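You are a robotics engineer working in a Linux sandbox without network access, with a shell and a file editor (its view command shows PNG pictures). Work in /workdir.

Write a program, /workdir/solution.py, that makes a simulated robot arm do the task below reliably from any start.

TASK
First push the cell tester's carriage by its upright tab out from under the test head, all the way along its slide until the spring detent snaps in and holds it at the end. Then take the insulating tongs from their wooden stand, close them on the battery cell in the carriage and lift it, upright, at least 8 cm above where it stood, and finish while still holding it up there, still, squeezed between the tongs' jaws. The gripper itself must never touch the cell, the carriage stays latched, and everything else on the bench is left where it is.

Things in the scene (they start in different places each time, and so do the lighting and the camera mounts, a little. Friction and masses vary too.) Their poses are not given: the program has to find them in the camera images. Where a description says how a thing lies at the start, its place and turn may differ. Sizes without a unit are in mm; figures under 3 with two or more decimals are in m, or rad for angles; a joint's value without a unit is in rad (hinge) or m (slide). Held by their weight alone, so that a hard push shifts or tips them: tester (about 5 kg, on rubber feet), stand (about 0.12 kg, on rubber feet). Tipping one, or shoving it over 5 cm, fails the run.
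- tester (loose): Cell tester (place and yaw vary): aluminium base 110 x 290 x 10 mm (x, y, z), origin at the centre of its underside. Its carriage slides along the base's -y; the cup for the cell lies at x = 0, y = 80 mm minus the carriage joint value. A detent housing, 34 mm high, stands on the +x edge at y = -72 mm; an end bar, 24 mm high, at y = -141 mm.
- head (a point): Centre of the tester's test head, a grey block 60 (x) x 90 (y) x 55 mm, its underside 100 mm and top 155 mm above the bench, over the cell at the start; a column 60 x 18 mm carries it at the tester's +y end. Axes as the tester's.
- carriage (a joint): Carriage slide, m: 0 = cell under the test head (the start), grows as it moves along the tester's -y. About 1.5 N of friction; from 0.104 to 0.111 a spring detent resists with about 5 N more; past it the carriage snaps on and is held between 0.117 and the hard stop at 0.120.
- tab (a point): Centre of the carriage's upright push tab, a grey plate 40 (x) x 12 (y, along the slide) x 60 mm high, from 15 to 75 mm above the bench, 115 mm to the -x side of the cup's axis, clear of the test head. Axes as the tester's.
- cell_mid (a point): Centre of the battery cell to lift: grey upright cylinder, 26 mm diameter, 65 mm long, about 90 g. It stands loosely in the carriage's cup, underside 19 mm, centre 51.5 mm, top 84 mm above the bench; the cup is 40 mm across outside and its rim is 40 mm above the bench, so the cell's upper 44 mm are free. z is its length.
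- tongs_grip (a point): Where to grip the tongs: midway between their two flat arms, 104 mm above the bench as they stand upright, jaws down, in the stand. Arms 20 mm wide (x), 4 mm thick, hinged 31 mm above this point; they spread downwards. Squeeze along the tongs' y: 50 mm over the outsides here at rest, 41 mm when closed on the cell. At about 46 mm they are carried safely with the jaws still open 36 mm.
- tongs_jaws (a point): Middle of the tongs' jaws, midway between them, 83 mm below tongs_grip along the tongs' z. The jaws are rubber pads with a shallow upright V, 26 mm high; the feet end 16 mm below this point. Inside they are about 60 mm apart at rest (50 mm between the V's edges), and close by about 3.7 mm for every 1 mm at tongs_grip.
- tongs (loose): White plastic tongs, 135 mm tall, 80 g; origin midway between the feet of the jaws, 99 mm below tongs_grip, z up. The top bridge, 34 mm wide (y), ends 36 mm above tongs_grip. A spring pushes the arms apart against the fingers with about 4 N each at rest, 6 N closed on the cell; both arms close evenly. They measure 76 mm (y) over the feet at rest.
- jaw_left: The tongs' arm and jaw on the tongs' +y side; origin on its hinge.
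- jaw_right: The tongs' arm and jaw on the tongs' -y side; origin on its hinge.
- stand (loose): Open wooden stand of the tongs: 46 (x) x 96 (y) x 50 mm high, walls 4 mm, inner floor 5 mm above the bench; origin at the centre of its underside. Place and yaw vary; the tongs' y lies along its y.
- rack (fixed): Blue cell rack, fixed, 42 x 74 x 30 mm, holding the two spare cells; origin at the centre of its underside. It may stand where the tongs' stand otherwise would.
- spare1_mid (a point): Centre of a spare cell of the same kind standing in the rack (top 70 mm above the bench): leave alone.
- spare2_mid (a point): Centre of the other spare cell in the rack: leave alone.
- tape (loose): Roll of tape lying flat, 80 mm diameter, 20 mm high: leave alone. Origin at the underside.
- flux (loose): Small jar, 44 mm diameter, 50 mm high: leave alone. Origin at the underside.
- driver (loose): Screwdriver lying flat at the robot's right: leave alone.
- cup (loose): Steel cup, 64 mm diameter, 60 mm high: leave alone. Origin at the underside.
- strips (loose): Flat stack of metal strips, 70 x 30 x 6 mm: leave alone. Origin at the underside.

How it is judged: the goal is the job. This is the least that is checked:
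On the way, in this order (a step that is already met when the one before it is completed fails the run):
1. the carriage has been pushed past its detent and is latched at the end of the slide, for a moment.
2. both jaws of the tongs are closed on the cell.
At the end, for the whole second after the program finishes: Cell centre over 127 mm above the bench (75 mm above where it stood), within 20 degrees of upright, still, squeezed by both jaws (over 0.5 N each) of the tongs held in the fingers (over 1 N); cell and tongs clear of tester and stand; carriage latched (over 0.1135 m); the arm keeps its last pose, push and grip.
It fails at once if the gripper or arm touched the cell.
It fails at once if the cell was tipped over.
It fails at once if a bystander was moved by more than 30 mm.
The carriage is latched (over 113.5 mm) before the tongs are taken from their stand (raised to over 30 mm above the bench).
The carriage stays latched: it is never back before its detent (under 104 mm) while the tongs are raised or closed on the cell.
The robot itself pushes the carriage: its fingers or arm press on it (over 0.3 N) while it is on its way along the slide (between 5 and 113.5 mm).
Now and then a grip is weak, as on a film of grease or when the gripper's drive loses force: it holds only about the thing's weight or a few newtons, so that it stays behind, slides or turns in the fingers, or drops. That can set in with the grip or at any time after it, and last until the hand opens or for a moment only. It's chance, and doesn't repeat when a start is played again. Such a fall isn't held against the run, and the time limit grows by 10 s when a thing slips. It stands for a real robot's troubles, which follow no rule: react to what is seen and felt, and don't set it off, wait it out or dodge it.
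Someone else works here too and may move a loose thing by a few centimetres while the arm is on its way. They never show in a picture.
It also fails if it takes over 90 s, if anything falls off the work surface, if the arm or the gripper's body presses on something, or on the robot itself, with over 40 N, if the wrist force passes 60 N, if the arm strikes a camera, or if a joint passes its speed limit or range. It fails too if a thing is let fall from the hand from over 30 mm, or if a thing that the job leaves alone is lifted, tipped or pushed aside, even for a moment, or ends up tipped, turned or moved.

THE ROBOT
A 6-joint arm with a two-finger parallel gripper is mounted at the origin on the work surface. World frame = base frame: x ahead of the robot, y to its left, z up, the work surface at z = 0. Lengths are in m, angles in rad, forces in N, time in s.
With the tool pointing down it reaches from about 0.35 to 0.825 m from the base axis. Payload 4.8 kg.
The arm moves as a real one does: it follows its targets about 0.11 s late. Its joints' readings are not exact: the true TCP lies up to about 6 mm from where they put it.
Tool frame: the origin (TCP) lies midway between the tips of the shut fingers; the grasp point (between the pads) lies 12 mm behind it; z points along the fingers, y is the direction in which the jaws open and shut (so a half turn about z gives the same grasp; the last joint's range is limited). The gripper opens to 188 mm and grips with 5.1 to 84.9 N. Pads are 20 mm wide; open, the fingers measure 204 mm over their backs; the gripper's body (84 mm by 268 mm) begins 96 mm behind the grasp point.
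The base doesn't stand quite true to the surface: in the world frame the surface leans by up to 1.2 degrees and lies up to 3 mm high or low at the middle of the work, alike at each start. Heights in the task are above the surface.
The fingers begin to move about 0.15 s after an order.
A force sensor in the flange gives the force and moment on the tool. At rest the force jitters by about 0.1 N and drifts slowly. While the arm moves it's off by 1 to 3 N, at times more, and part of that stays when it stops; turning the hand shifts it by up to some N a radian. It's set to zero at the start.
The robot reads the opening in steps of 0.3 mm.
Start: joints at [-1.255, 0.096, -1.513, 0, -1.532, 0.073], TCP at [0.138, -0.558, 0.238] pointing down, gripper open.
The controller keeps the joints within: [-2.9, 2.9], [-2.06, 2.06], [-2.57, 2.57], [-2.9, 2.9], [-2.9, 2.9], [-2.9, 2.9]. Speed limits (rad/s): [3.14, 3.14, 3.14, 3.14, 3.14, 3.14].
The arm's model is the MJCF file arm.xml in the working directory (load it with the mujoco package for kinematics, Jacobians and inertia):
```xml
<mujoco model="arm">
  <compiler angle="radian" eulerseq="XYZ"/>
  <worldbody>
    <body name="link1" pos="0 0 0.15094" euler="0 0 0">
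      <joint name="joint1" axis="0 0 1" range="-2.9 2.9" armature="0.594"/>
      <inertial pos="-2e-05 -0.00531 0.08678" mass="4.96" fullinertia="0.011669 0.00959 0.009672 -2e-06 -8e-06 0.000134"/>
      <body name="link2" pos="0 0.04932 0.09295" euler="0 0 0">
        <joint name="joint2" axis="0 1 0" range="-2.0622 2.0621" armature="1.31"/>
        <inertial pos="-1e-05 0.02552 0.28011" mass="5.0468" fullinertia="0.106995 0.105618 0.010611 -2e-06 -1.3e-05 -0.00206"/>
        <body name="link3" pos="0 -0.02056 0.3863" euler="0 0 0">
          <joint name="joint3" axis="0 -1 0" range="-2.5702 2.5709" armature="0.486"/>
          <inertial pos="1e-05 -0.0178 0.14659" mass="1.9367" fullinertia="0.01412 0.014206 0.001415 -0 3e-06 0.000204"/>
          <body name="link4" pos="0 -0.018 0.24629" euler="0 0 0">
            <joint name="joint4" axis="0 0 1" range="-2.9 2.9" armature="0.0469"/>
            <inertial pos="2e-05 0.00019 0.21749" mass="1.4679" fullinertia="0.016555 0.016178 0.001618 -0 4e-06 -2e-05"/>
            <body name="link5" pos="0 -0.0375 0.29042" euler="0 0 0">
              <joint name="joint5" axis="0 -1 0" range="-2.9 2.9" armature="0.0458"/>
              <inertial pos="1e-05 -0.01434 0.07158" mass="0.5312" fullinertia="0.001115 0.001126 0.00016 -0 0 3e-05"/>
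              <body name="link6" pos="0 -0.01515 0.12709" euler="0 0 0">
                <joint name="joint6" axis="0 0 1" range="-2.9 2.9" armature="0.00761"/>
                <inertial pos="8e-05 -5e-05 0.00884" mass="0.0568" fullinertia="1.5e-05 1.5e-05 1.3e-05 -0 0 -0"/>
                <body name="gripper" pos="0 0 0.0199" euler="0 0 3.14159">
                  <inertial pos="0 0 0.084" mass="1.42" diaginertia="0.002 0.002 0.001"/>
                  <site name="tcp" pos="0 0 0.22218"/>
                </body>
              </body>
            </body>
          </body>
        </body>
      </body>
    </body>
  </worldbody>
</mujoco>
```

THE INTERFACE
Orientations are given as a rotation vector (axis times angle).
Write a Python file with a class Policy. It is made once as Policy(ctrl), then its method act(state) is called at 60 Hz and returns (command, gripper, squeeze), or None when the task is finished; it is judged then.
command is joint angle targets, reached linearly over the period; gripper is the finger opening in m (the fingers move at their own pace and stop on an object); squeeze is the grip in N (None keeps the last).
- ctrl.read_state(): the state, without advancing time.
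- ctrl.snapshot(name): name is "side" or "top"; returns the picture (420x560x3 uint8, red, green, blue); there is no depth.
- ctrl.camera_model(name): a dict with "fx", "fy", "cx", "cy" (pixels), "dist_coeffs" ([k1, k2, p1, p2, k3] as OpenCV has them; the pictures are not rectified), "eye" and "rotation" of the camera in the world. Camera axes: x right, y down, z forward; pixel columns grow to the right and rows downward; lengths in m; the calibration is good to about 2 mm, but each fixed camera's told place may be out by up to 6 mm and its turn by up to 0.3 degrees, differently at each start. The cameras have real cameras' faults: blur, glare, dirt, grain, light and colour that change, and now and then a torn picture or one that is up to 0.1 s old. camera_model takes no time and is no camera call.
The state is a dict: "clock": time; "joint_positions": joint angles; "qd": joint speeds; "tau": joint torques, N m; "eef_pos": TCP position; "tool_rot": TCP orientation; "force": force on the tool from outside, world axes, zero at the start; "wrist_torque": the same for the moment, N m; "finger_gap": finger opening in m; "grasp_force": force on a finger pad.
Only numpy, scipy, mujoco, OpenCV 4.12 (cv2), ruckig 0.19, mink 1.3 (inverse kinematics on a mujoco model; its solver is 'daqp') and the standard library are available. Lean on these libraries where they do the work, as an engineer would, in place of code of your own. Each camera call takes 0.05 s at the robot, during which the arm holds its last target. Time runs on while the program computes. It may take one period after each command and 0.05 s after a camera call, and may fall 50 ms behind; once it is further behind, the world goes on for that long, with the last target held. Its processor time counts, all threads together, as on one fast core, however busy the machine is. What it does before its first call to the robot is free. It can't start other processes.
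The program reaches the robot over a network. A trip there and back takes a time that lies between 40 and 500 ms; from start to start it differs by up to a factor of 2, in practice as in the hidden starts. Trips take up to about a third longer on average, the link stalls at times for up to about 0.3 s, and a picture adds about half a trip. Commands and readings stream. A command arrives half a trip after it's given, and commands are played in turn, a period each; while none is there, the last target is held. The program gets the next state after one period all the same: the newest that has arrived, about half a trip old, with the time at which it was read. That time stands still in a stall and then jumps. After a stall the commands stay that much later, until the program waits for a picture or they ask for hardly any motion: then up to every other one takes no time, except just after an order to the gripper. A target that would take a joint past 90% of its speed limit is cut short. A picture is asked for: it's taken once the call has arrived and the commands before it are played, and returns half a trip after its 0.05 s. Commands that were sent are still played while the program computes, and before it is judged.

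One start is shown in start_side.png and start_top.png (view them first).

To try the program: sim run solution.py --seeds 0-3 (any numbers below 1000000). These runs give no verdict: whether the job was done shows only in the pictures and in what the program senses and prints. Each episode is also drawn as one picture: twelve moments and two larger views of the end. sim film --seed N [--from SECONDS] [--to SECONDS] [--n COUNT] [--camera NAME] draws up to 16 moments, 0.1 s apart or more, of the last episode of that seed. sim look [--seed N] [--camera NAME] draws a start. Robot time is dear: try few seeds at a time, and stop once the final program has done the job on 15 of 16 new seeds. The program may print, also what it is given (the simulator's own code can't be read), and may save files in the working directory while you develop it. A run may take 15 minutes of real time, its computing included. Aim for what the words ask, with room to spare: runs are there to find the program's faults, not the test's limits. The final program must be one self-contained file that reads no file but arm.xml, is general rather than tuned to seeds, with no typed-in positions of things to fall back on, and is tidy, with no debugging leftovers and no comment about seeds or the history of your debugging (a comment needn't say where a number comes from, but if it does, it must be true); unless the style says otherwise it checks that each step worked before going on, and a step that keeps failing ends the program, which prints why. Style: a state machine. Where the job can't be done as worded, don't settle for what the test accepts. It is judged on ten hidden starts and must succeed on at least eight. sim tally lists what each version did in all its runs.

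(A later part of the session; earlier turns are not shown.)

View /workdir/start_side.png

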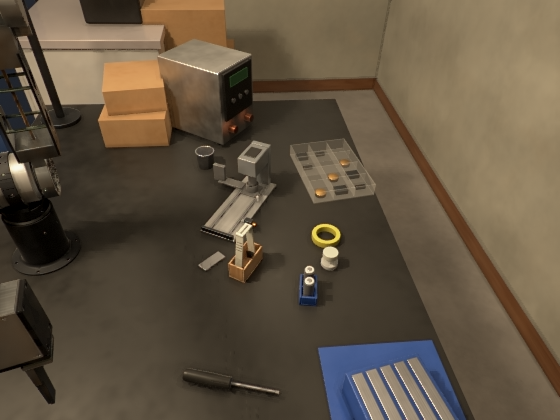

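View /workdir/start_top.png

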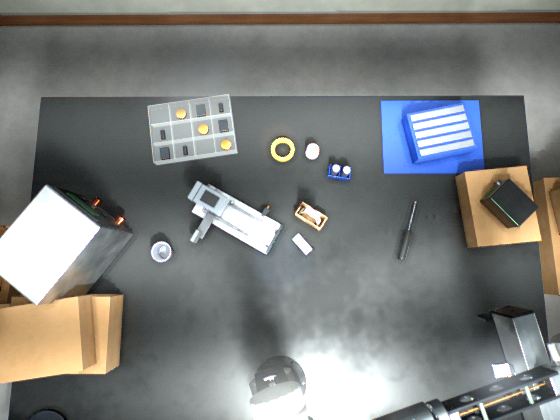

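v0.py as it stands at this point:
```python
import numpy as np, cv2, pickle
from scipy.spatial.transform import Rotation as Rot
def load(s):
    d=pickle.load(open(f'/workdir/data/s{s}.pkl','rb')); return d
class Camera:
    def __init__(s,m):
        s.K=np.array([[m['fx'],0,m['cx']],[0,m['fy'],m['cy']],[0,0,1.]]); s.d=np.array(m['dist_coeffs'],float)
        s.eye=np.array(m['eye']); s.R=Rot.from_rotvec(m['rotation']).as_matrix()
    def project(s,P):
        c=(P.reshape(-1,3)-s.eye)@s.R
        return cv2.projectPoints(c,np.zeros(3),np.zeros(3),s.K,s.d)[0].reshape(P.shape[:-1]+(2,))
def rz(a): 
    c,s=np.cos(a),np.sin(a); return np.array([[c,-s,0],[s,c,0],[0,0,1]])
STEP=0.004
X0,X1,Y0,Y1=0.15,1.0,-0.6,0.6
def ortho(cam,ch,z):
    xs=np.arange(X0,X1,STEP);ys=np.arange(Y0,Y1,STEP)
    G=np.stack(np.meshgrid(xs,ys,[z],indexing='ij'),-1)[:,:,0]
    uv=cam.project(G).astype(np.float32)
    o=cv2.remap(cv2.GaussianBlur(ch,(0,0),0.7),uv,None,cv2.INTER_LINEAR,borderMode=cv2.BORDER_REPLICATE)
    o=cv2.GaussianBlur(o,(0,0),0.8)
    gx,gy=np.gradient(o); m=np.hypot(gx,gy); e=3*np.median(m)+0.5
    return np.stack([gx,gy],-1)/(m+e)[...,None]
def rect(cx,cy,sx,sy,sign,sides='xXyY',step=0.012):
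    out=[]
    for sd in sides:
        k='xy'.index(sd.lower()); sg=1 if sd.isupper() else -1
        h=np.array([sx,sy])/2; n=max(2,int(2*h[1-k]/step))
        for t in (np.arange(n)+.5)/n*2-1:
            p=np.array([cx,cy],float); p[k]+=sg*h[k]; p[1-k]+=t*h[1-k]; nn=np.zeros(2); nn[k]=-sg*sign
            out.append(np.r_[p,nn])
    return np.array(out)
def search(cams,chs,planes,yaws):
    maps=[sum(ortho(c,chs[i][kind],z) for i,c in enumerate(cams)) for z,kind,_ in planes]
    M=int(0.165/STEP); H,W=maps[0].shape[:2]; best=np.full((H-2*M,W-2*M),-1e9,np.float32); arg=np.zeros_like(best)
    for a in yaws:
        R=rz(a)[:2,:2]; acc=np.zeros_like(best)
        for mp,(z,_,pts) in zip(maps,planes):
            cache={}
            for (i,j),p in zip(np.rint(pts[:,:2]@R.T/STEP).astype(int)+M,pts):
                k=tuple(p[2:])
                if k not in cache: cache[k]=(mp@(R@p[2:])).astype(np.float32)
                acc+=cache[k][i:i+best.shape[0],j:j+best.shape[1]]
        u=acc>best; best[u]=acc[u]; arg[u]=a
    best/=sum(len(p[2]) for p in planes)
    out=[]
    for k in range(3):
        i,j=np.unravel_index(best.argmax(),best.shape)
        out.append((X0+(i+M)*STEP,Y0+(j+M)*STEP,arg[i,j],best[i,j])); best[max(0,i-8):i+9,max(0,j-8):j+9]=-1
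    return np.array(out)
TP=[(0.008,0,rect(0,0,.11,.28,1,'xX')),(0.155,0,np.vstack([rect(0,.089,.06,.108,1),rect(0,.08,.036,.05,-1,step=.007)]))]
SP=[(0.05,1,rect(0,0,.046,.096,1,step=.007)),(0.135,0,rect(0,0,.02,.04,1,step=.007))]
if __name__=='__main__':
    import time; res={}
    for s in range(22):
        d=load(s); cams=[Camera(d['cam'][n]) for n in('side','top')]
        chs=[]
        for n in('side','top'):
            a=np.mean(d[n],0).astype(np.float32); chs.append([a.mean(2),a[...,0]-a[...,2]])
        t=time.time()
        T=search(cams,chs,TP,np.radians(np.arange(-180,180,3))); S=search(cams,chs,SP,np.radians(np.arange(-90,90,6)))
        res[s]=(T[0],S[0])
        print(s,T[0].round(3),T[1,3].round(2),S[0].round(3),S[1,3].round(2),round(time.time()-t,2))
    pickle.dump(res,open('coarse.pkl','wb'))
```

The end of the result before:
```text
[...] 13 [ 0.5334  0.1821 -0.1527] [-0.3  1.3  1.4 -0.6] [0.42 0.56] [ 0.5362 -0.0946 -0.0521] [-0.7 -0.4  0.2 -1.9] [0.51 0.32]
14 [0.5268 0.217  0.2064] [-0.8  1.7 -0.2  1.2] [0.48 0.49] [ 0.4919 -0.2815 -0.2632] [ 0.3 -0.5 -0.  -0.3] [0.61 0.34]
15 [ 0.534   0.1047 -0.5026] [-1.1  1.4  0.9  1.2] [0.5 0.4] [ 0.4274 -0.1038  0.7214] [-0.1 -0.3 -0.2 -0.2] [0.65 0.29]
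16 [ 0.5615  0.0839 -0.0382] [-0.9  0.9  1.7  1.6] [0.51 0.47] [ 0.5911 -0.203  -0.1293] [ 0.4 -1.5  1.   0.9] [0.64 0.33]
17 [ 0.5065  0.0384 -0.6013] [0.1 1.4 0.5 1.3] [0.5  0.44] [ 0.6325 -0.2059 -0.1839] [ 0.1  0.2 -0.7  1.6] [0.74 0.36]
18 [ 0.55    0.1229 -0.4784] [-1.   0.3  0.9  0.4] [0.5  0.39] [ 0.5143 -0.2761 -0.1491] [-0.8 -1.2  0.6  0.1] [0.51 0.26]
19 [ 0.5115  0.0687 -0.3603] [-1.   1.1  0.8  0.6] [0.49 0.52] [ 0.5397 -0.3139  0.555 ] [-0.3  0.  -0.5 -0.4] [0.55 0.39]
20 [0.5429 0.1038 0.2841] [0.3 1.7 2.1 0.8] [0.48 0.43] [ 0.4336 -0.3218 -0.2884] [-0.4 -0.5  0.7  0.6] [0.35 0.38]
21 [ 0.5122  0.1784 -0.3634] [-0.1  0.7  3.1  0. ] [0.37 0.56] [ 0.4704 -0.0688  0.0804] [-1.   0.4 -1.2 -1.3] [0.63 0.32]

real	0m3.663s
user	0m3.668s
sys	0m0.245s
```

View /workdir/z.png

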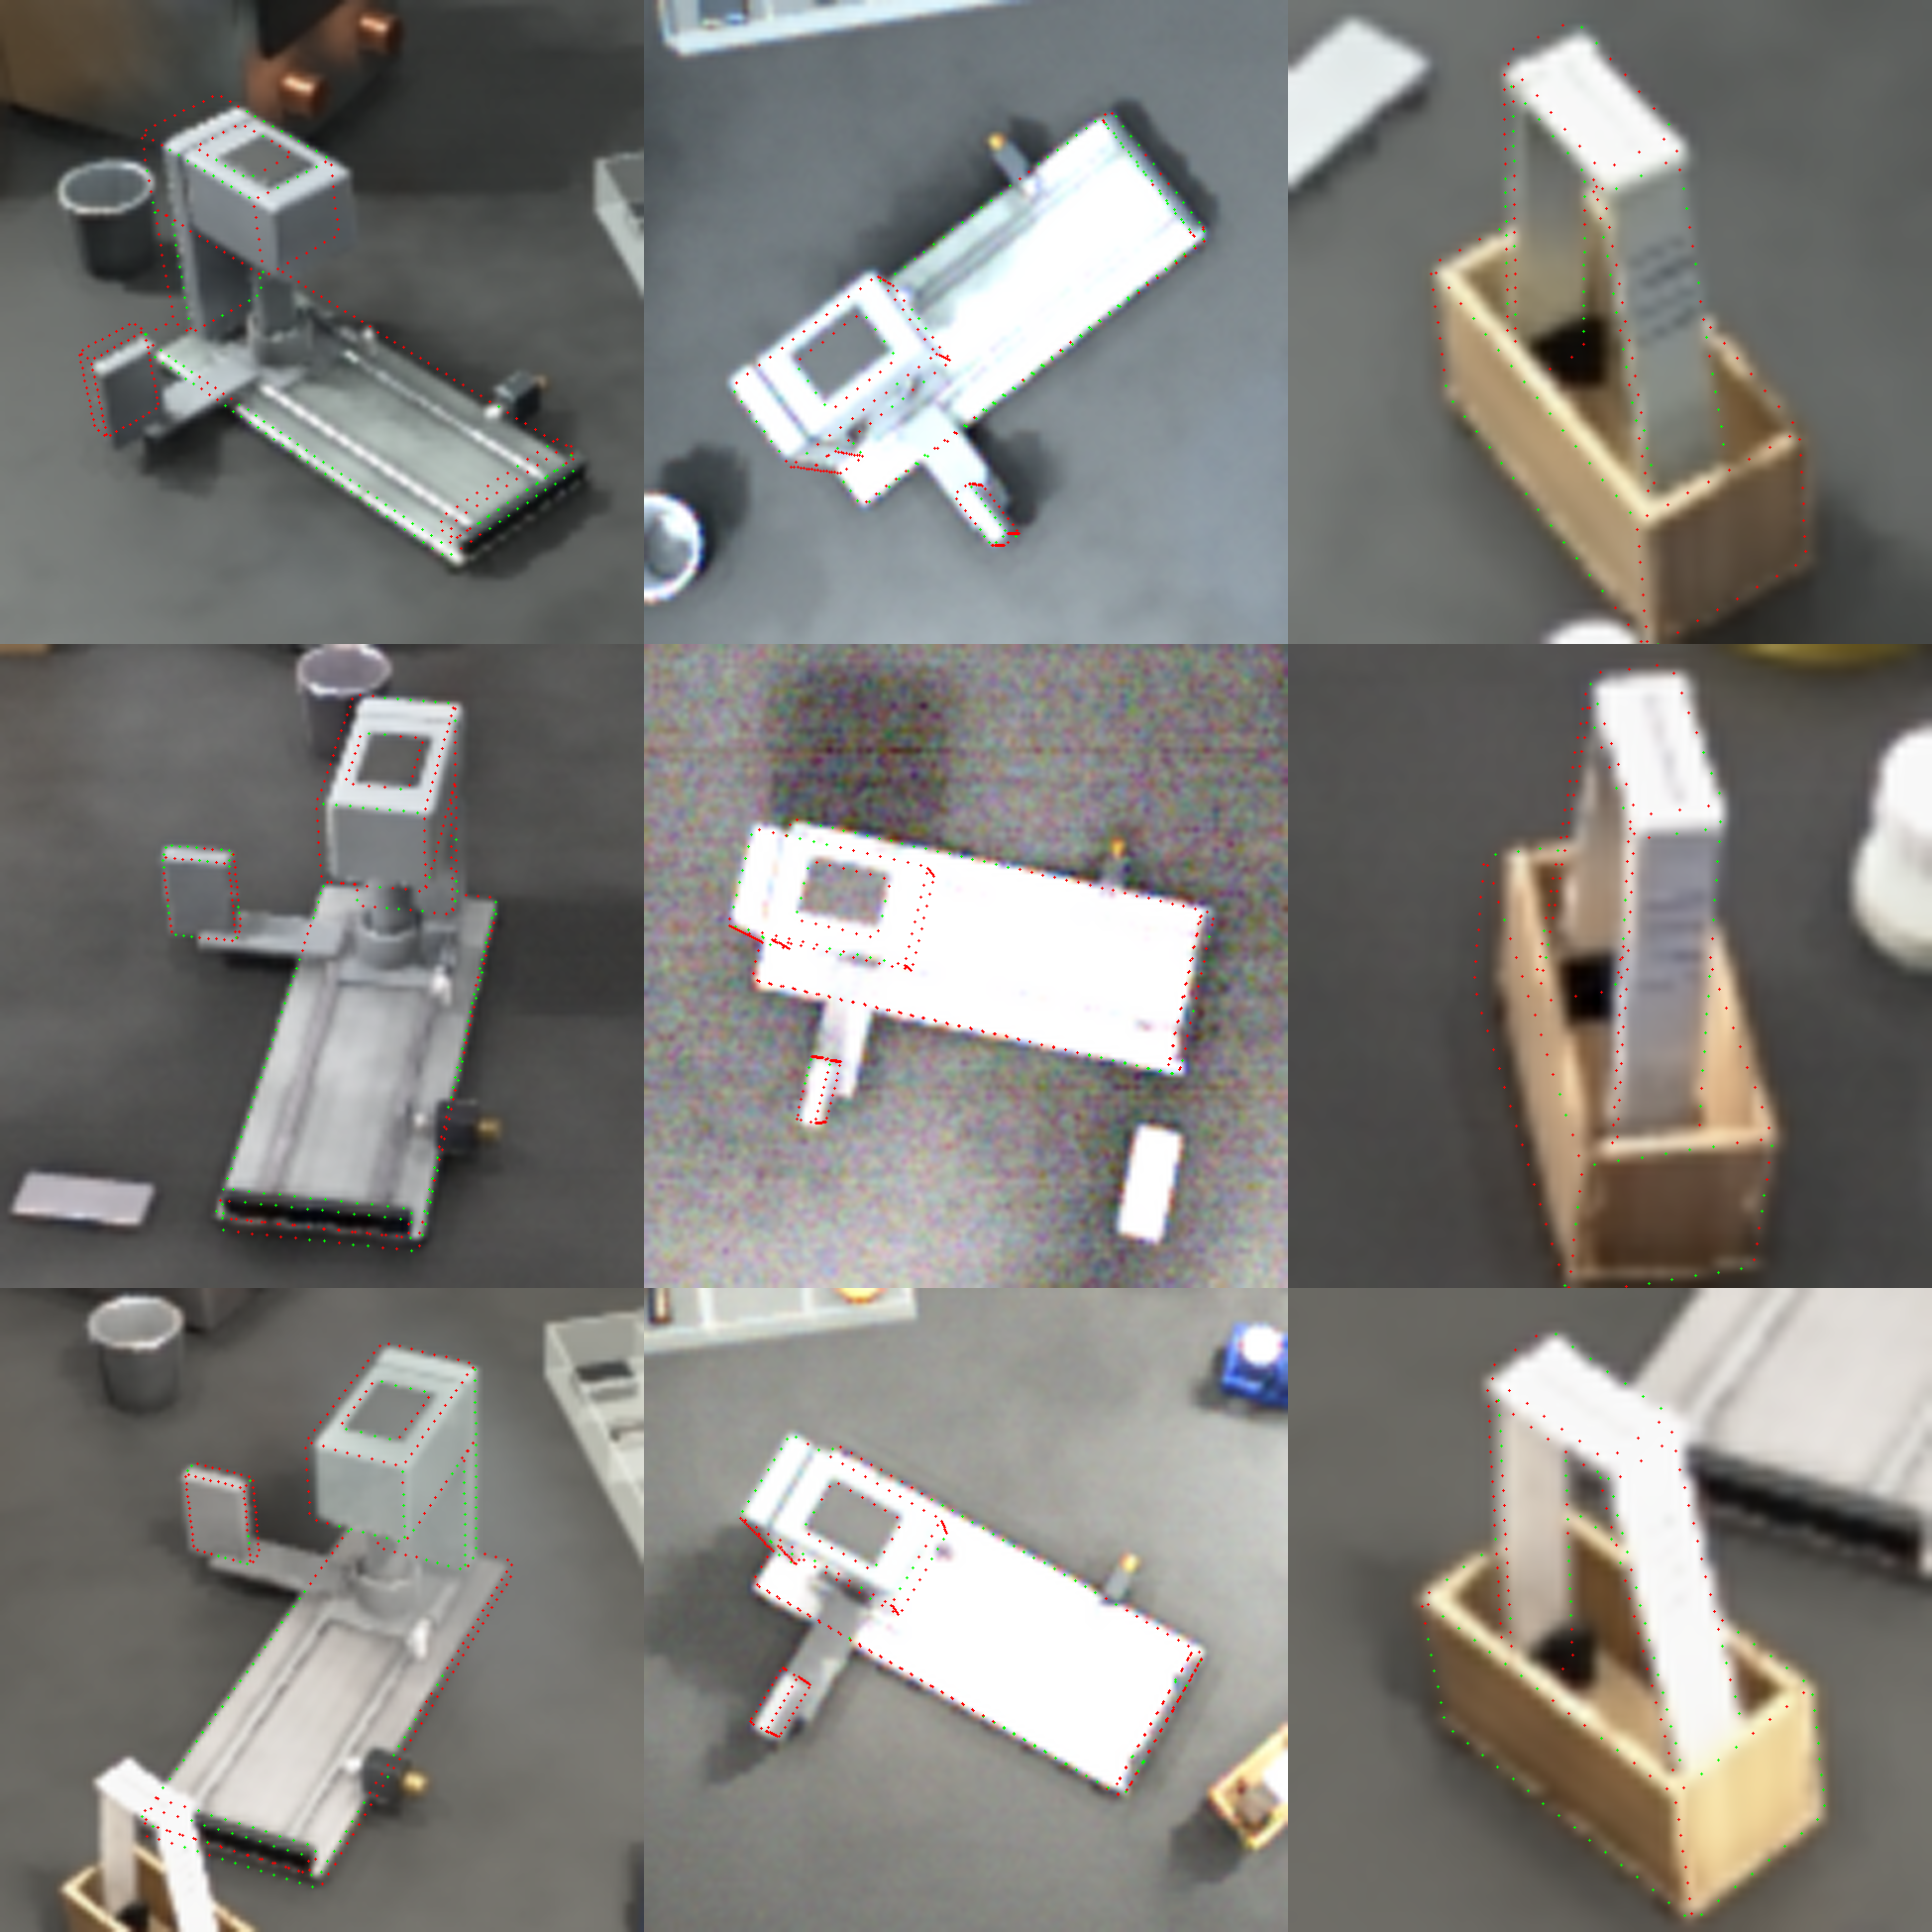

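```bash
cd /workdir; cat > v2.py <<'E'
from v0 import *
MM=1e-3
def rx(a): return Rot.from_rotvec([a,0,0]).as_matrix()
def prism(outline,z0,z1,colour,layer,R=np.eye(3),at=(0,0,0)):
    o=np.array(outline,float); lo=np.c_[o,np.full(len(o),z0)]; hi=np.c_[o,np.full(len(o),z1)]
    faces=[hi,lo[::-1]]+[np.array([lo[i-1],lo[i],hi[i],hi[i-1]]) for i in range(len(o))]
    out=[]
    for f in faces:
        f=(f@R.T+at)*MM; n=np.cross(f[1]-f[0],f[2]-f[1]); n/=np.linalg.norm(n)
        out.append((f,n,np.array(colour)*np.ones(3)*(.65+.35*n[2]),layer))
    return out
def box(x,y,z,colour,layer,**k): return prism([(x[0],y[0]),(x[1],y[0]),(x[1],y[1]),(x[0],y[1])],*z,colour,layer,**k)
def cyl(r,z,colour,layer,at=(0,0,0)):
    a=np.arange(10)*np.pi/5; return prism(np.c_[np.cos(a),np.sin(a)]*r*1.025,*z,colour,layer,at=at)
class Shape:
    def __init__(s,faces):
        s.V=np.vstack([f[0] for f in faces]); s.count=np.array([len(f[0]) for f in faces])
        s.C=np.array([f[0].mean(0) for f in faces]); s.N=np.array([f[1] for f in faces])
        s.colour=np.array([f[2] for f in faces]); s.layer=np.array([f[3] for f in faces])
SS=4
class Sketch:
    """visible faces of posed shapes in one camera"""
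    def __init__(s,cam,parts,margin=7):
        s.cam=cam
        C=np.vstack([sh.C@R.T+t for sh,R,t in parts])-cam.eye; N=np.vstack([sh.N@R.T for sh,R,t in parts])
        layer=np.concatenate([p[0].layer for p in parts]); cnt=np.concatenate([p[0].count for p in parts]); end=np.cumsum(cnt)
        order=[i for i in np.lexsort((-np.hypot(C[:,0],C[:,1]),layer)) if C[i]@N[i]<0]
        s.spans=[slice(end[i]-cnt[i],end[i]) for i in order]
        s.nominal=np.vstack([[.3,.3,.3],np.vstack([p[0].colour for p in parts])[order]]).astype(np.float32)
        uv=s.corners(parts); s.lo=np.maximum(np.floor(uv.min(0)).astype(int)-margin,0); s.hi=np.minimum(np.ceil(uv.max(0)).astype(int)+margin,(560,420))
        s.size=tuple(s.hi-s.lo)
    def corners(s,parts): return s.cam.project(np.vstack([sh.V@R.T+t for sh,R,t in parts]))
    def labels(s,uv):
        im=np.zeros((s.size[1]*SS,s.size[0]*SS),np.uint8); q=np.rint(((uv-s.lo+.5)*SS-.5)*16).astype(np.int32)
        for k,sp in enumerate(s.spans): cv2.fillConvexPoly(im,q[sp],k+1,8,4)
        return im
    def cover(s,uv):
        lab=s.labels(uv); w,h=s.size; n=len(s.nominal)
        idx=(np.arange(h*SS)//SS*w*n)[:,None]+np.arange(w*SS)//SS*n+lab
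        return (np.bincount(idx.ravel(),minlength=w*h*n).astype(np.float32)/SS**2).reshape(h,w,n)
    def paint(s,uv,colours):
        return cv2.resize(colours.take(s.labels(uv),0),s.size,interpolation=cv2.INTER_AREA)
    def crop(s,img): return img[s.lo[1]:s.hi[1],s.lo[0]:s.hi[0]]
def G(a,s): return cv2.GaussianBlur(a,(0,0),s)
LENS=0.6
def band(a,s): 
    return G(a,s)-G(a,s+2.5)
def fit(views,place,p0,sig,shift_sig=0.2,scales=(2,2,1.5,1.2,.8,.6,.6,.6),dbg=None):
    n=len(p0); x0=np.r_[p0,np.ravel([v[2] for v in views])].astype(float); x=x0.copy()
    prior=np.r_[1/np.array(sig),np.ones(2*len(views))/shift_sig]**2
    for it,sc in enumerate(scales):
        parts=place(x[:n]); nudged=[place(x[:n]+1e-4*e) for e in np.eye(n)]
        A=np.diag(prior); b=prior*(x0-x); info=[]
        for k,(cam,img,_) in enumerate(views):
            sk=Sketch(cam,parts); uv0=sk.corners(parts); uv=uv0+x[n+2*k:n+2*k+2]
            cov=sk.cover(uv); near=cv2.dilate((cov[...,0]<.9).astype(np.uint8),np.ones((7,7)))>0
            ms=np.hypot(sc,LENS)
            D=band(cov,ms)[near]; I=band(sk.crop(img),sc)[near]
            w=np.ones(len(I),np.float32)
            nom=D@sk.nominal; col=sk.nominal*max((nom*I).sum()/(nom*nom).sum(),10); base=col
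            lam=(3 if it<2 else .3)/sc**2*.1
            for _ in range(2):
                Dw=D*w[:,None]; col=(base+np.linalg.solve(Dw.T@D+lam*np.eye(D.shape[1]),Dw.T@(I-D@base))).astype(np.float32)
                r=I-D@col; e=(r*r).sum(1); s2=2*np.median(e)+1; w=1/(1+e/(2*s2))
            J=[];idx=list(range(n))+[n+2*k,n+2*k+1]
            for q in nudged:
                f=(sk.corners(q)-uv0)*1e4; h=.5/max(np.abs(f).max(),1e-6)
                J.append(band(sk.paint(uv+h*f,col)-sk.paint(uv-h*f,col),ms)[near]/(2*h))
            S=band(cov@col,ms)
            J+=[-np.gradient(S,axis=1)[near],-np.gradient(S,axis=0)[near]]
            J=np.array(J).reshape(n+2,-1); W=np.repeat(w,3)/s2/(6*ms*ms+2)
            A[np.ix_(idx,idx)]+=(J*W)@J.T; b[idx]+=(J*W)@r.ravel()
            info.append(float(1-e.sum()/(I*I).sum()))
            if dbg is not None: dbg[k]=(sk,uv,col,cov,img)
        x+=np.linalg.solve(A,b)*(1.3 if it<len(scales)-1 else 1)
    return x[:n],x[n:].reshape(-1,2),info,np.sqrt(np.diag(np.linalg.inv(A)))[:n]
LEAN=np.array([0.,0.,0.])
def on_bench(x,y,yaw,lean=None):
    h,a,b=LEAN if lean is None else lean
    return Rot.from_rotvec([b,-a,0]).as_matrix()@rz(yaw),np.array([x,y,h+a*(x-.55)+b*y])
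WOOD=(.9,.65,.4)
BASE=Shape(box((-55,55),(-145,145),(0,10),.9,0)+box((-50,50),(-145,-137),(10,24),.1,2)+box((-30,30),(125,143),(10,100),.7,2)
   +box((-30,30),(35,143),(100,155),.8,5)+box((-18,18),(55,105),(155,155.5),.3,6)[:1]+box((52,72),(-82,-62),(10,34),.2,2))
CAR=Shape(box((-135,-95),(-6,6),(15,75),.75,3)+box((-115,-35),(-20,15),(15,21),.7,2)+cyl(20,(19,40),.7,3)+cyl(13,(40,84),.7,4))
def stand():
    f=box((-19,19),(-44,44),(0,5),WOOD,0)[:1]
    outer=box((-23,23),(-48,48),(0,50),WOOD,3)[2:]
    inner=[(v,-n,c,1) for v,n,c,_ in box((-19,19),(-44,44),(5,50),WOOD,1)[2:]]
    rim=sum([box(x,y,(0,50),WOOD,3)[:1] for x,y in(((-23,-19),(-48,48)),((19,23),(-48,48)),((-19,19),(-48,-44)),((-19,19),(44,48)))],[])
    return Shape(f+outer+inner+rim)
STAND=stand()
def tongs(gap=50):
    f=box((-10,10),(-23,23),(127,135),1.,5)
    for s in(-1,1):
        k=dict(R=rx(s*np.arctan((gap/2-21)/31)),at=(0,s*19,130))
        f+=box((-10,10),(-2,2),(-85,0),1.,4,**k)[2:]+box((-10,10),(-2,2),(-130,-85),1.,2,**k)[2:]
        f+=box((-11,11),sorted((-2*s,-9*s)),(-127,-101),.08,2,**k)
    return Shape(f)
TONGS=tongs()
def prep(ims): return np.mean(ims,0).astype(np.float32)
def overlay(db,size=130,f=4):
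    sk,uv,col,cov,img=db; c=((uv.min(0)+uv.max(0))/2-size/2).astype(int); c=np.clip(c,0,np.array([560,420])-size)
    a=cv2.resize(np.clip(img[c[1]:c[1]+size,c[0]:c[0]+size,::-1],0,255).astype(np.uint8),None,fx=f,fy=f,interpolation=cv2.INTER_CUBIC)
    lab=np.zeros(a.shape[:2],np.uint8); q=np.rint(((uv-c+.5)*f-.5)*16).astype(np.int32)
    for k,sp in enumerate(sk.spans): cv2.fillConvexPoly(lab,q[sp],k+1,8,4)
    e=(lab!=np.roll(lab,1,0))|(lab!=np.roll(lab,1,1)); a[e]=a[e]*.4+np.array([0,0,150])
    return a
def pt(p,lean=None):
    R,t=on_bench(*p[:3],lean); return [(BASE,R,t),(CAR,R,t+R[:,1]*.08)]
def ps(p,lean=None):
    R,t=on_bench(*p[:3],lean); return [(STAND,R,t),(TONGS,R,t+R[:,2]*.005)]
if __name__=='__main__':
    import time
    cv2.setNumThreads(1)
    res=pickle.load(open('coarse.pkl','rb')); out={}; ims=[]
    for s in range(22):
        d=load(s); V=[(Camera(d['cam'][n]),prep(d[n]),(0,0)) for n in('side','top')]
        d1={};d2={};t=time.time()
        T,sh,inf,sd=fit(V,pt,res[s][0][:3],(.02,.02,.1),1.5,dbg=d1);t=time.time()-t
        S,sh2,inf2,sd2=fit(V,ps,res[s][1][:3],(.02,.02,.2),1.5,dbg=d2)
        print(s,T.round(4),sh.round(1).ravel(),np.round(inf,2),S.round(4),sh2.round(1).ravel(),np.round(inf2,2),round(t,2))
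        out[s]=(T,sh,S,sh2)
        if s in(1,6,15): ims.append(np.hstack([overlay(d1[0],130,5),overlay(d1[1],130,5),overlay(d2[0],65,10)]))
    cv2.imwrite('z.png',np.vstack(ims)); pickle.dump(out,open('fine.pkl','wb'))
E
export OMP_NUM_THREADS=1 OPENBLAS_NUM_THREADS=1; time python v2.py
```

View /workdir/z.png

```text
0 [ 0.5439  0.2089 -0.5296] [-2.1  2.2  1.5  0.8] [0.59 0.66] [ 0.5058 -0.1195  0.624 ] [-2.4 -0.4 -0.1 -0.2] [0.76 0.83] 0.41
1 [0.5235 0.2284 0.6459] [-0.9  3.   2.3  1.6] [0.3  0.68] [ 0.5308 -0.1608  0.472 ] [ 2.3  1.7 -1.   0. ] [0.71 0.82] 0.45
2 [ 0.5144  0.1453 -0.5235] [-2.7  1.1  1.6  2.1] [0.65 0.73] [ 0.5347 -0.1527  0.1877] [ 0.1 -0.9  0.9 -0.9] [0.69 0.86] 0.41
3 [0.623  0.064  0.2395] [-2.6  1.3 -0.1  2. ] [0.53 0.7 ] [ 0.5966 -0.2347 -0.4199] [-0.2  1.   2.7  0.6] [0.87 0.82] 0.44
4 [ 0.5687  0.0942 -0.459 ] [-2.5 -0.4 -2.   2.5] [0.6  0.78] [ 0.411  -0.1277  0.1126] [-0.3  0.2  0.4  0.4] [0.63 0.67] 0.36
5 [0.552  0.2261 0.1048] [-2.   1.1  1.8  1.6] [0.67 0.6 ] [ 0.5126 -0.287   0.5331] [ 1.  -0.6  0.1 -0.5] [0.41 0.79] 0.35
6 [ 0.4979  0.0598 -0.2048] [ 0.6 -1.  -0.3  1.3] [0.65 0.69] [ 0.6742 -0.1971  0.0388] [ 1.4 -1.8  0.7 -0.3] [0.77 0.83] 0.35
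7 [0.5711 0.2825 0.0623] [-1.2  0.9  0.8  0.5] [0.68 0.68] [ 0.4734 -0.1049 -0.1155] [-0.6 -1.4  0.7 -0.4] [0.72 0.86] 0.32
8 [0.6178 0.0749 0.0999] [-1.1  3.6  2.7  1.1] [0.71 0.8 ] [ 0.5588 -0.2689 -0.306 ] [-2.   0.4  0.4  1.1] [0.85 0.84] 0.37
9 [ 0.5451  0.1595 -0.0399] [-1.6 -0.3 -1.9 -2.3] [0.65 0.53] [ 0.6226 -0.3169 -0.3334] [ 0.1  0.3  1.1 -2. ] [0.85 0.47] 0.33
10 [ 0.5659  0.1883 -0.437 ] [-1.  -2.2 -1.3  0.8] [0.62 0.76] [ 0.6715 -0.098   0.7796] [ 0.6 -0.3  1.6 -0.2] [0.74 0.72] 0.37
11 [ 0.4527  0.2108 -0.147 ] [ 0.6 -0.8 -0.8  1.9] [0.6  0.53] [ 0.5376 -0.0934  0.0031] [-0.  -0.7  1.7  1.7] [0.81 0.81] 0.34
12 [ 0.5724  0.1582 -0.1117] [-0.8  0.6 -0.3 -1.9] [0.63 0.67] [ 0.6259 -0.1541 -0.5212] [ 1.4  0.2  1.7 -2.5] [0.9  0.71] 0.35
13 [ 0.5324  0.1798 -0.1583] [-1.3  1.2  0.9 -1. ] [0.6  0.63] [ 0.5358 -0.0961 -0.0849] [-0.6 -0.6 -0.3 -2.2] [0.44 0.86] 0.33
14 [0.5303 0.2166 0.21  ] [-1.3  2.6 -0.7  2.2] [0.59 0.63] [ 0.4882 -0.2745 -0.2642] [ 2.1  2.3  1.4 -1.4] [0.87 0.83] 0.38
15 [ 0.535   0.1038 -0.4938] [-1.5  2.   0.8  1.3] [0.5  0.72] [ 0.4298 -0.1046  0.7188] [-1.1 -0.4  0.1  0.5] [0.82 0.62] 0.36
16 [ 0.5642  0.0828 -0.0538] [-1.   1.1  1.3  1.8] [0.55 0.75] [ 0.5876 -0.2007 -0.1344] [ 2.1 -0.6  1.7 -0.5] [0.76 0.72] 0.33
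17 [ 0.5107  0.0396 -0.5844] [-0.8  2.3  0.7  2.6] [0.65 0.72] [ 0.6318 -0.2018 -0.1739] [0.5 1.9 0.5 1.1] [0.83 0.84] 0.41
18 [ 0.5496  0.1157 -0.4694] [-0.6 -0.7 -0.4  0.2] [0.66 0.54] [ 0.5125 -0.2748 -0.1815] [-0.  -1.1  1.7 -0.2] [0.78 0.65] 0.36
19 [ 0.5149  0.0687 -0.3606] [-1.8  1.7  0.9  1.4] [0.67 0.74] [ 0.5419 -0.3183  0.5515] [-1.4 -1.6 -3.3  0.8] [0.87 0.53] 0.36
20 [0.5437 0.1067 0.283 ] [0.3 2.7 2.6 0.6] [0.64 0.74] [ 0.4365 -0.3211 -0.2942] [-1.3 -1.1  1.1  1.4] [0.59 0.85] 0.38
21 [ 0.5204  0.1679 -0.3603] [-4.3  2.8 -0.1  2. ] [0.42 0.75] [ 0.4707 -0.0681  0.1164] [-0.9  0.5 -2.1 -1.2] [0.67 0.72] 0.32

real	0m12.539s
user	0m11.476s
sys	0m0.234s
```

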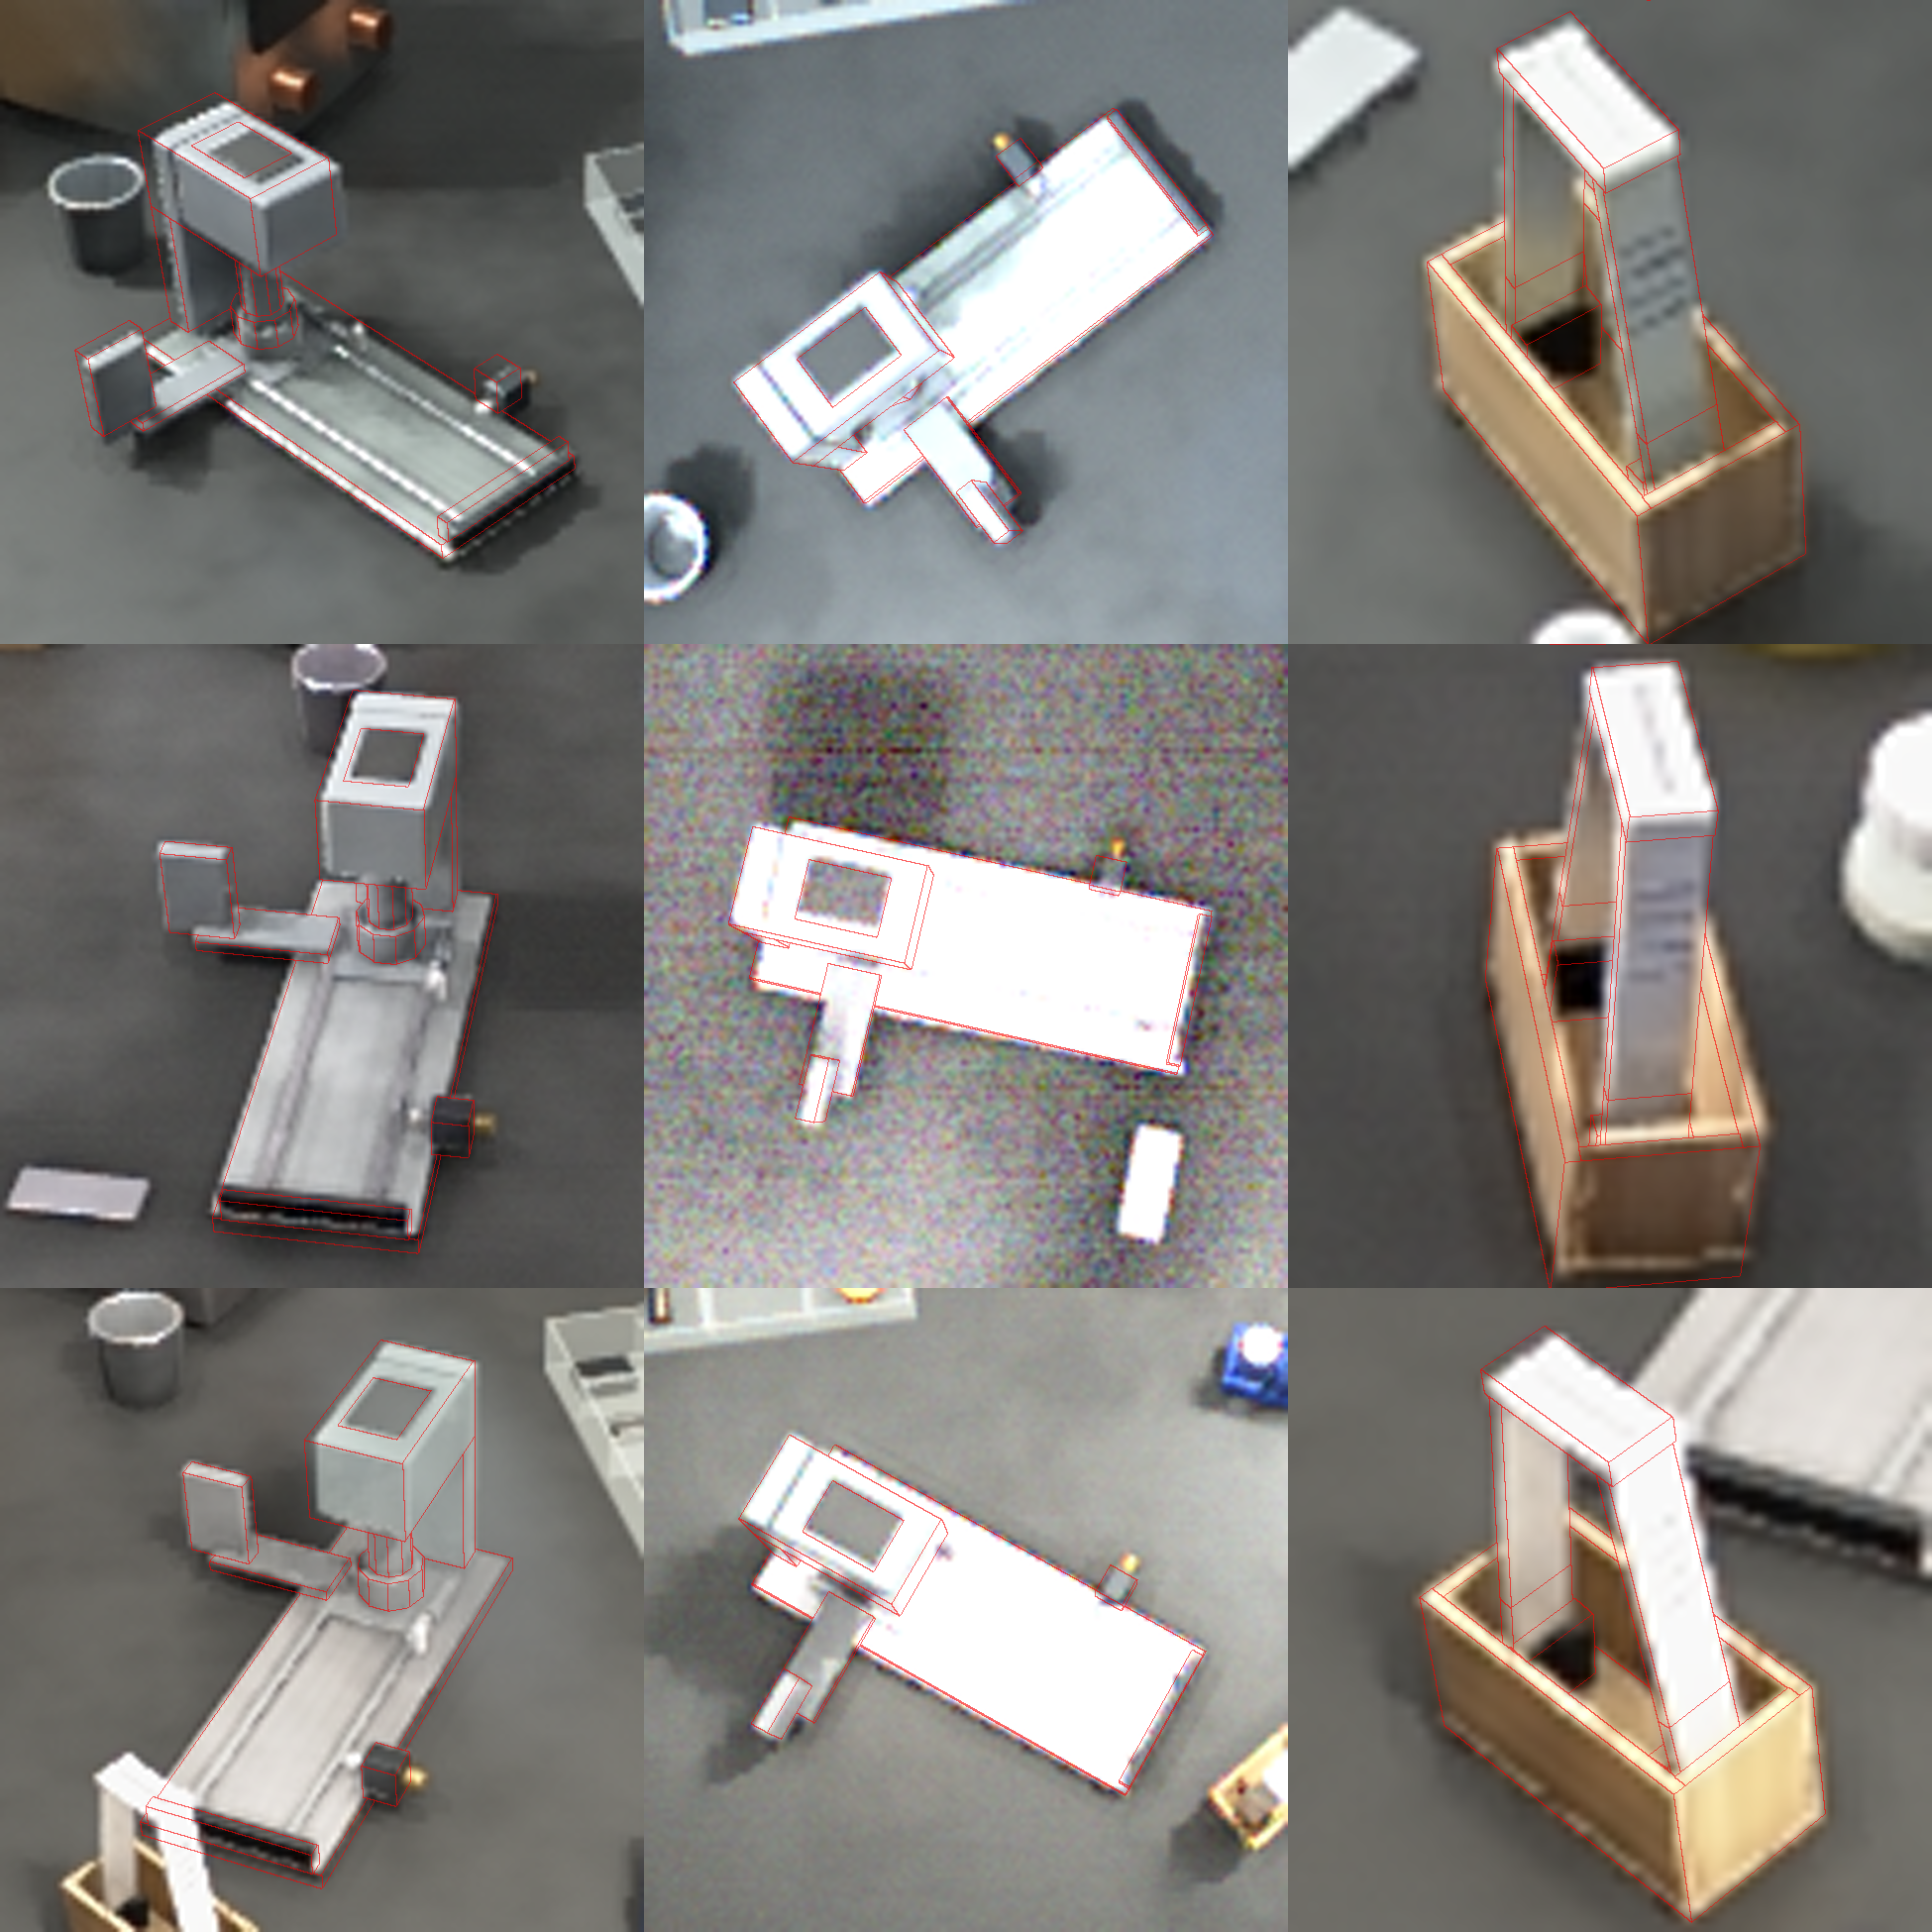

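```bash
cd /workdir; cat > cal.py <<'E'
from v2 import *
import v2,sys
from multiprocessing import Pool
cv2.setNumThreads(1)
F=pickle.load(open('fine.pkl','rb'))
D0=dict(barx=50,bary0=-145,bary1=-137,px=18,py0=55,py1=105,hx0=52,hx1=72,hy=10,taby=0,ox0=-115,oy0=-20,oy1=15,oz=21,back=143,front=35,basex=55,basey=145,tabx=-115,tabz=75,headz=155,rail=30)
def tester(d):
    B=Shape(box((-d['basex'],d['basex']),(-145,d['basey']),(0,10),.9,0)+box((-d['barx'],d['barx']),(d['bary0'],d['bary1']),(10,24),.1,2)+box((-30,30),(d['back']-18,d['back']),(10,100),.7,2)
   +box((-30,30),(d['front'],d['back']),(100,d['headz']),.8,5)+box((-d['px'],d['px']),(d['py0'],d['py1']),(155,d['headz']+.5),.3,6)[:1]+box((d['hx0'],d['hx1']),(-72-d['hy'],-72+d['hy']),(10,34),.2,2)
   +sum([box((s*d['rail']-3,s*d['rail']+3),(-137,125),(10,14),.8,1) for s in(-1,1)],[]))
    C=Shape(box((d['tabx']-20,d['tabx']+20),(d['taby']-6,d['taby']+6),(15,d['tabz']),.75,3)+box((d['ox0'],-35),(d['oy0'],d['oy1']),(15,d['oz']),.7,2)+cyl(20,(19,40),.7,3)+cyl(13,(40,84),.7,4))
    return B,C
def job(s):
    d=load(s); V=[(Camera(d['cam'][n]),prep(d[n]),F[s][1][i]*0) for i,n in enumerate(('side','top'))]
    def pl(p):
        R,t=on_bench(*p[:3],(0,p[4],p[5])); t[2]=p[3]; return [(BASE,R,t),(CAR,R,t+R[:,1]*.08)]
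    p,sh,inf,sd=fit(V,pl,np.r_[F[s][0],0,0,0],(.02,.02,.1,.01,.02,.02),1.5,scales=(2,2,1.5,1.5,1,1,1,1)+(.6,)*8)
    def pl2(p):
        B,C=tester(dict(zip(D0,p[6:]*1e3)));R,t=on_bench(*p[:3],(0,p[4],p[5])); t[2]=p[3]; return [(B,R,t),(C,R,t+R[:,1]*.08)]
    V2=[(v[0],v[1],sh[i]) for i,v in enumerate(V)]
    q,sh,inf2,sd=fit(V2,pl2,np.r_[p,np.array(list(D0.values()))*1e-3],np.r_[.002,.002,.01,.002,.01,.01,[.003]*len(D0)],.3,scales=(.8,)*3+(.6,)*4)
    def pl3(p):
        R,t=on_bench(*p[:3],(0,p[4],p[5])); t[2]=p[3]; return [(STAND,R,t),(TONGS,R,t+R@[p[6],p[7],.005+p[8]])]
    r,sh3,inf3,sd=fit(V,pl3,np.r_[F[s][2],0,0,0,0,0,0],(.02,.02,.1,.01,.02,.02,.003,.003,.003),1.5,scales=(1.5,1.5,1,1,1,1)+(.6,)*8)
    return p,q,r,inf+inf2+inf3
np.set_printoptions(suppress=True,linewidth=200,precision=4)
with Pool(4) as P: R=P.map(job,range(22))
for p,q,r,i in R: print(p,r,np.round(i,2))
p,q,r=[np.array([x[k] for x in R]) for k in range(3)]
print(p.mean(0),p.std(0));print(q.mean(0)[:6]);print(r.mean(0),r.std(0))
for k,m,s in zip(D0,np.median(q[:,6:],0),q[:,6:].std(0)): print(k,D0[k],round(m*1e3,1),round(s*1e3,1))
a=np.vstack([p[:,:4],r[:,:4]]); print(np.linalg.lstsq(np.c_[np.ones(44),a[:,0]-.55,a[:,1]],a[:,3],rcond=None)[0])
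E
export OMP_NUM_THREADS=1 OPENBLAS_NUM_THREADS=1; time python cal.py
```

```text
[ 0.5346  0.2044 -0.5161 -0.0098 -0.038  -0.0074] [ 0.5034 -0.1186  0.6258 -0.005  -0.0052 -0.0144  0.0013 -0.0013 -0.0013] [0.66 0.77 0.77 0.8  0.79 0.88]
[ 0.5184  0.2199  0.6552 -0.025  -0.0302 -0.0352] [ 0.5305 -0.1593  0.472  -0.0096 -0.0149  0.0002 -0.0018  0.0001 -0.0022] [0.64 0.78 0.76 0.82 0.77 0.84]
[ 0.508   0.1501 -0.5158 -0.0073 -0.0281  0.0036] [ 0.534  -0.1565  0.1845  0.0064 -0.0003 -0.0139  0.0019 -0.0002 -0.0032] [0.69 0.77 0.76 0.82 0.74 0.87]
[ 0.6077  0.0602  0.2525 -0.019  -0.0412 -0.0357] [ 0.594  -0.2392 -0.4159  0.006  -0.0139 -0.0162 -0.0008 -0.0012 -0.0014] [0.61 0.78 0.73 0.81 0.87 0.82]
[ 0.5605  0.0826 -0.4505 -0.0032 -0.0345 -0.0158] [ 0.4071 -0.1271  0.1197 -0.0075  0.0055  0.0116  0.0005  0.0003 -0.0002] [0.65 0.84 0.71 0.88 0.61 0.61]
[ 0.5453  0.2245  0.117  -0.0078 -0.0361 -0.0189] [ 0.5157 -0.2884  0.531   0.0089  0.0002  0.0002  0.0013  0.0018  0.0045] [0.68 0.65 0.76 0.7  0.48 0.79]
[ 0.487   0.0561 -0.1927  0.0029 -0.0377 -0.0178] [ 0.6806 -0.2011  0.0452  0.0081  0.0117  0.0073 -0.0019 -0.0013 -0.0023] [0.75 0.81 0.78 0.84 0.86 0.85]
[ 0.565   0.2814  0.0769 -0.013  -0.0348 -0.0277] [ 0.4658 -0.1072 -0.1231  0.0022 -0.0087 -0.0154  0.0028 -0.     -0.0021] [0.73 0.77 0.83 0.82 0.86 0.87]
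[ 0.6083  0.0741  0.1113 -0.0225 -0.0393 -0.0174] [ 0.5496 -0.2723 -0.3025  0.002  -0.0001 -0.0079 -0.0011  0.0015 -0.0034] [0.79 0.86 0.88 0.89 0.87 0.86]
[ 0.5434  0.1598 -0.0212  0.0126 -0.0425 -0.006 ] [ 0.6193 -0.3211 -0.3297  0.0048 -0.0071 -0.0118 -0.0004  0.0003 -0.0032] [0.71 0.58 0.76 0.59 0.86 0.69]
[ 0.5556  0.1906 -0.4277  0.0009 -0.0388 -0.0055] [ 0.6731 -0.1022  0.7672  0.0117  0.0051 -0.0091 -0.0017  0.0006 -0.0045] [0.69 0.81 0.76 0.86 0.86 0.85]
[ 0.4468  0.202  -0.141   0.0031 -0.0362 -0.0093] [ 0.5394 -0.092  -0.004  -0.0026 -0.0285 -0.006  -0.0004 -0.0007  0.0001] [0.67 0.58 0.71 0.63 0.87 0.82]
[ 0.5744  0.1611 -0.0957 -0.007  -0.0387 -0.0103] [ 0.63   -0.1509 -0.5246 -0.0127 -0.003   0.0135  0.0002 -0.0005  0.0039] [0.7  0.75 0.8  0.8  0.91 0.56]
[ 0.5276  0.1763 -0.1507  0.0035 -0.0404 -0.0149] [ 0.5359 -0.0977 -0.0856  0.0049 -0.0053 -0.0278  0.0006 -0.0043 -0.0018] [0.65 0.69 0.7  0.75 0.46 0.89]
[ 0.5198  0.2163  0.2211 -0.0175 -0.0421 -0.035 ] [ 0.4873 -0.2831 -0.2691  0.0093 -0.0052 -0.0163  0.0007  0.0001 -0.0023] [0.7  0.71 0.76 0.78 0.85 0.84]
[ 0.5219  0.1068 -0.4833 -0.0194 -0.041  -0.0016] [ 0.428  -0.1058  0.7226 -0.0082 -0.0129 -0.0042 -0.0002 -0.0027 -0.0007] [0.55 0.77 0.62 0.81 0.87 0.64]
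[ 0.5639  0.0881 -0.0368 -0.0069 -0.0344 -0.0237] [ 0.5826 -0.2056 -0.1288  0.0071  0.0029 -0.0022  0.0014 -0.0036 -0.001 ] [0.7  0.84 0.76 0.87 0.84 0.77]
[ 0.4965  0.03   -0.5693 -0.0067 -0.0368 -0.004 ] [ 0.6306 -0.2102 -0.1796  0.      0.0022 -0.0099  0.0015  0.0005 -0.0032] [0.69 0.78 0.75 0.84 0.85 0.85]
[ 0.5411  0.1058 -0.4584  0.0018 -0.0346 -0.0221] [ 0.507  -0.2779 -0.185   0.0103 -0.0119 -0.004   0.0012  0.0004 -0.0024] [0.73 0.67 0.77 0.68 0.88 0.68]
[ 0.5001  0.0651 -0.3511 -0.0137 -0.0374 -0.0103] [ 0.5393 -0.3181  0.555  -0.0037 -0.0011  0.0085  0.0005 -0.0003 -0.0002] [0.77 0.8  0.84 0.84 0.88 0.64]
[ 0.532   0.1044  0.2964 -0.0123 -0.0405 -0.034 ] [ 0.4393 -0.3176 -0.3    -0.0037 -0.0149 -0.0095  0.0007 -0.0019 -0.0049] [0.75 0.83 0.8  0.87 0.77 0.86]
[ 0.5077  0.1659 -0.3558 -0.0107 -0.0257 -0.009 ] [ 0.4744 -0.0651  0.1113 -0.0004 -0.0291 -0.0207 -0.0021 -0.0009  0.0015] [0.61 0.77 0.65 0.81 0.72 0.81]
[ 0.5348  0.1421 -0.138  -0.008  -0.0368 -0.0163] [0.0371 0.0667 0.3212 0.0094 0.0043 0.0114]
[ 0.5342  0.1425 -0.1393 -0.0086 -0.0363 -0.0143]
[ 0.5394 -0.1917  0.0585  0.0013 -0.0061 -0.0067  0.0002 -0.0006 -0.0014] [0.0742 0.0836 0.3825 0.0069 0.01   0.0104 0.0013 0.0015 0.0023]
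barx 50 49.1 1.0
bary0 -145 -143.9 1.8
bary1 -137 -139.1 1.6
px 18 17.8 0.6
py0 55 55.9 1.4
py1 105 104.8 1.0
hx0 52 52.3 1.0
hx1 72 74.2 1.3
hy 10 7.2 1.4
taby 0 -0.8 1.1
ox0 -115 -114.6 1.7
oy0 -20 -16.3 1.5
oy1 15 14.0 0.9
oz 21 19.8 1.4
back 143 142.7 1.1
front 35 35.5 1.8
basex 55 54.9 0.3
basey 145 144.6 1.0
tabx -115 -117.6 1.4
tabz 75 71.8 1.1
headz 155 156.3 1.3
rail 30 30.3 0.5
[-0.0039  0.0084 -0.0254]

real	0m24.491s
user	1m23.367s
sys	0m0.635s
```

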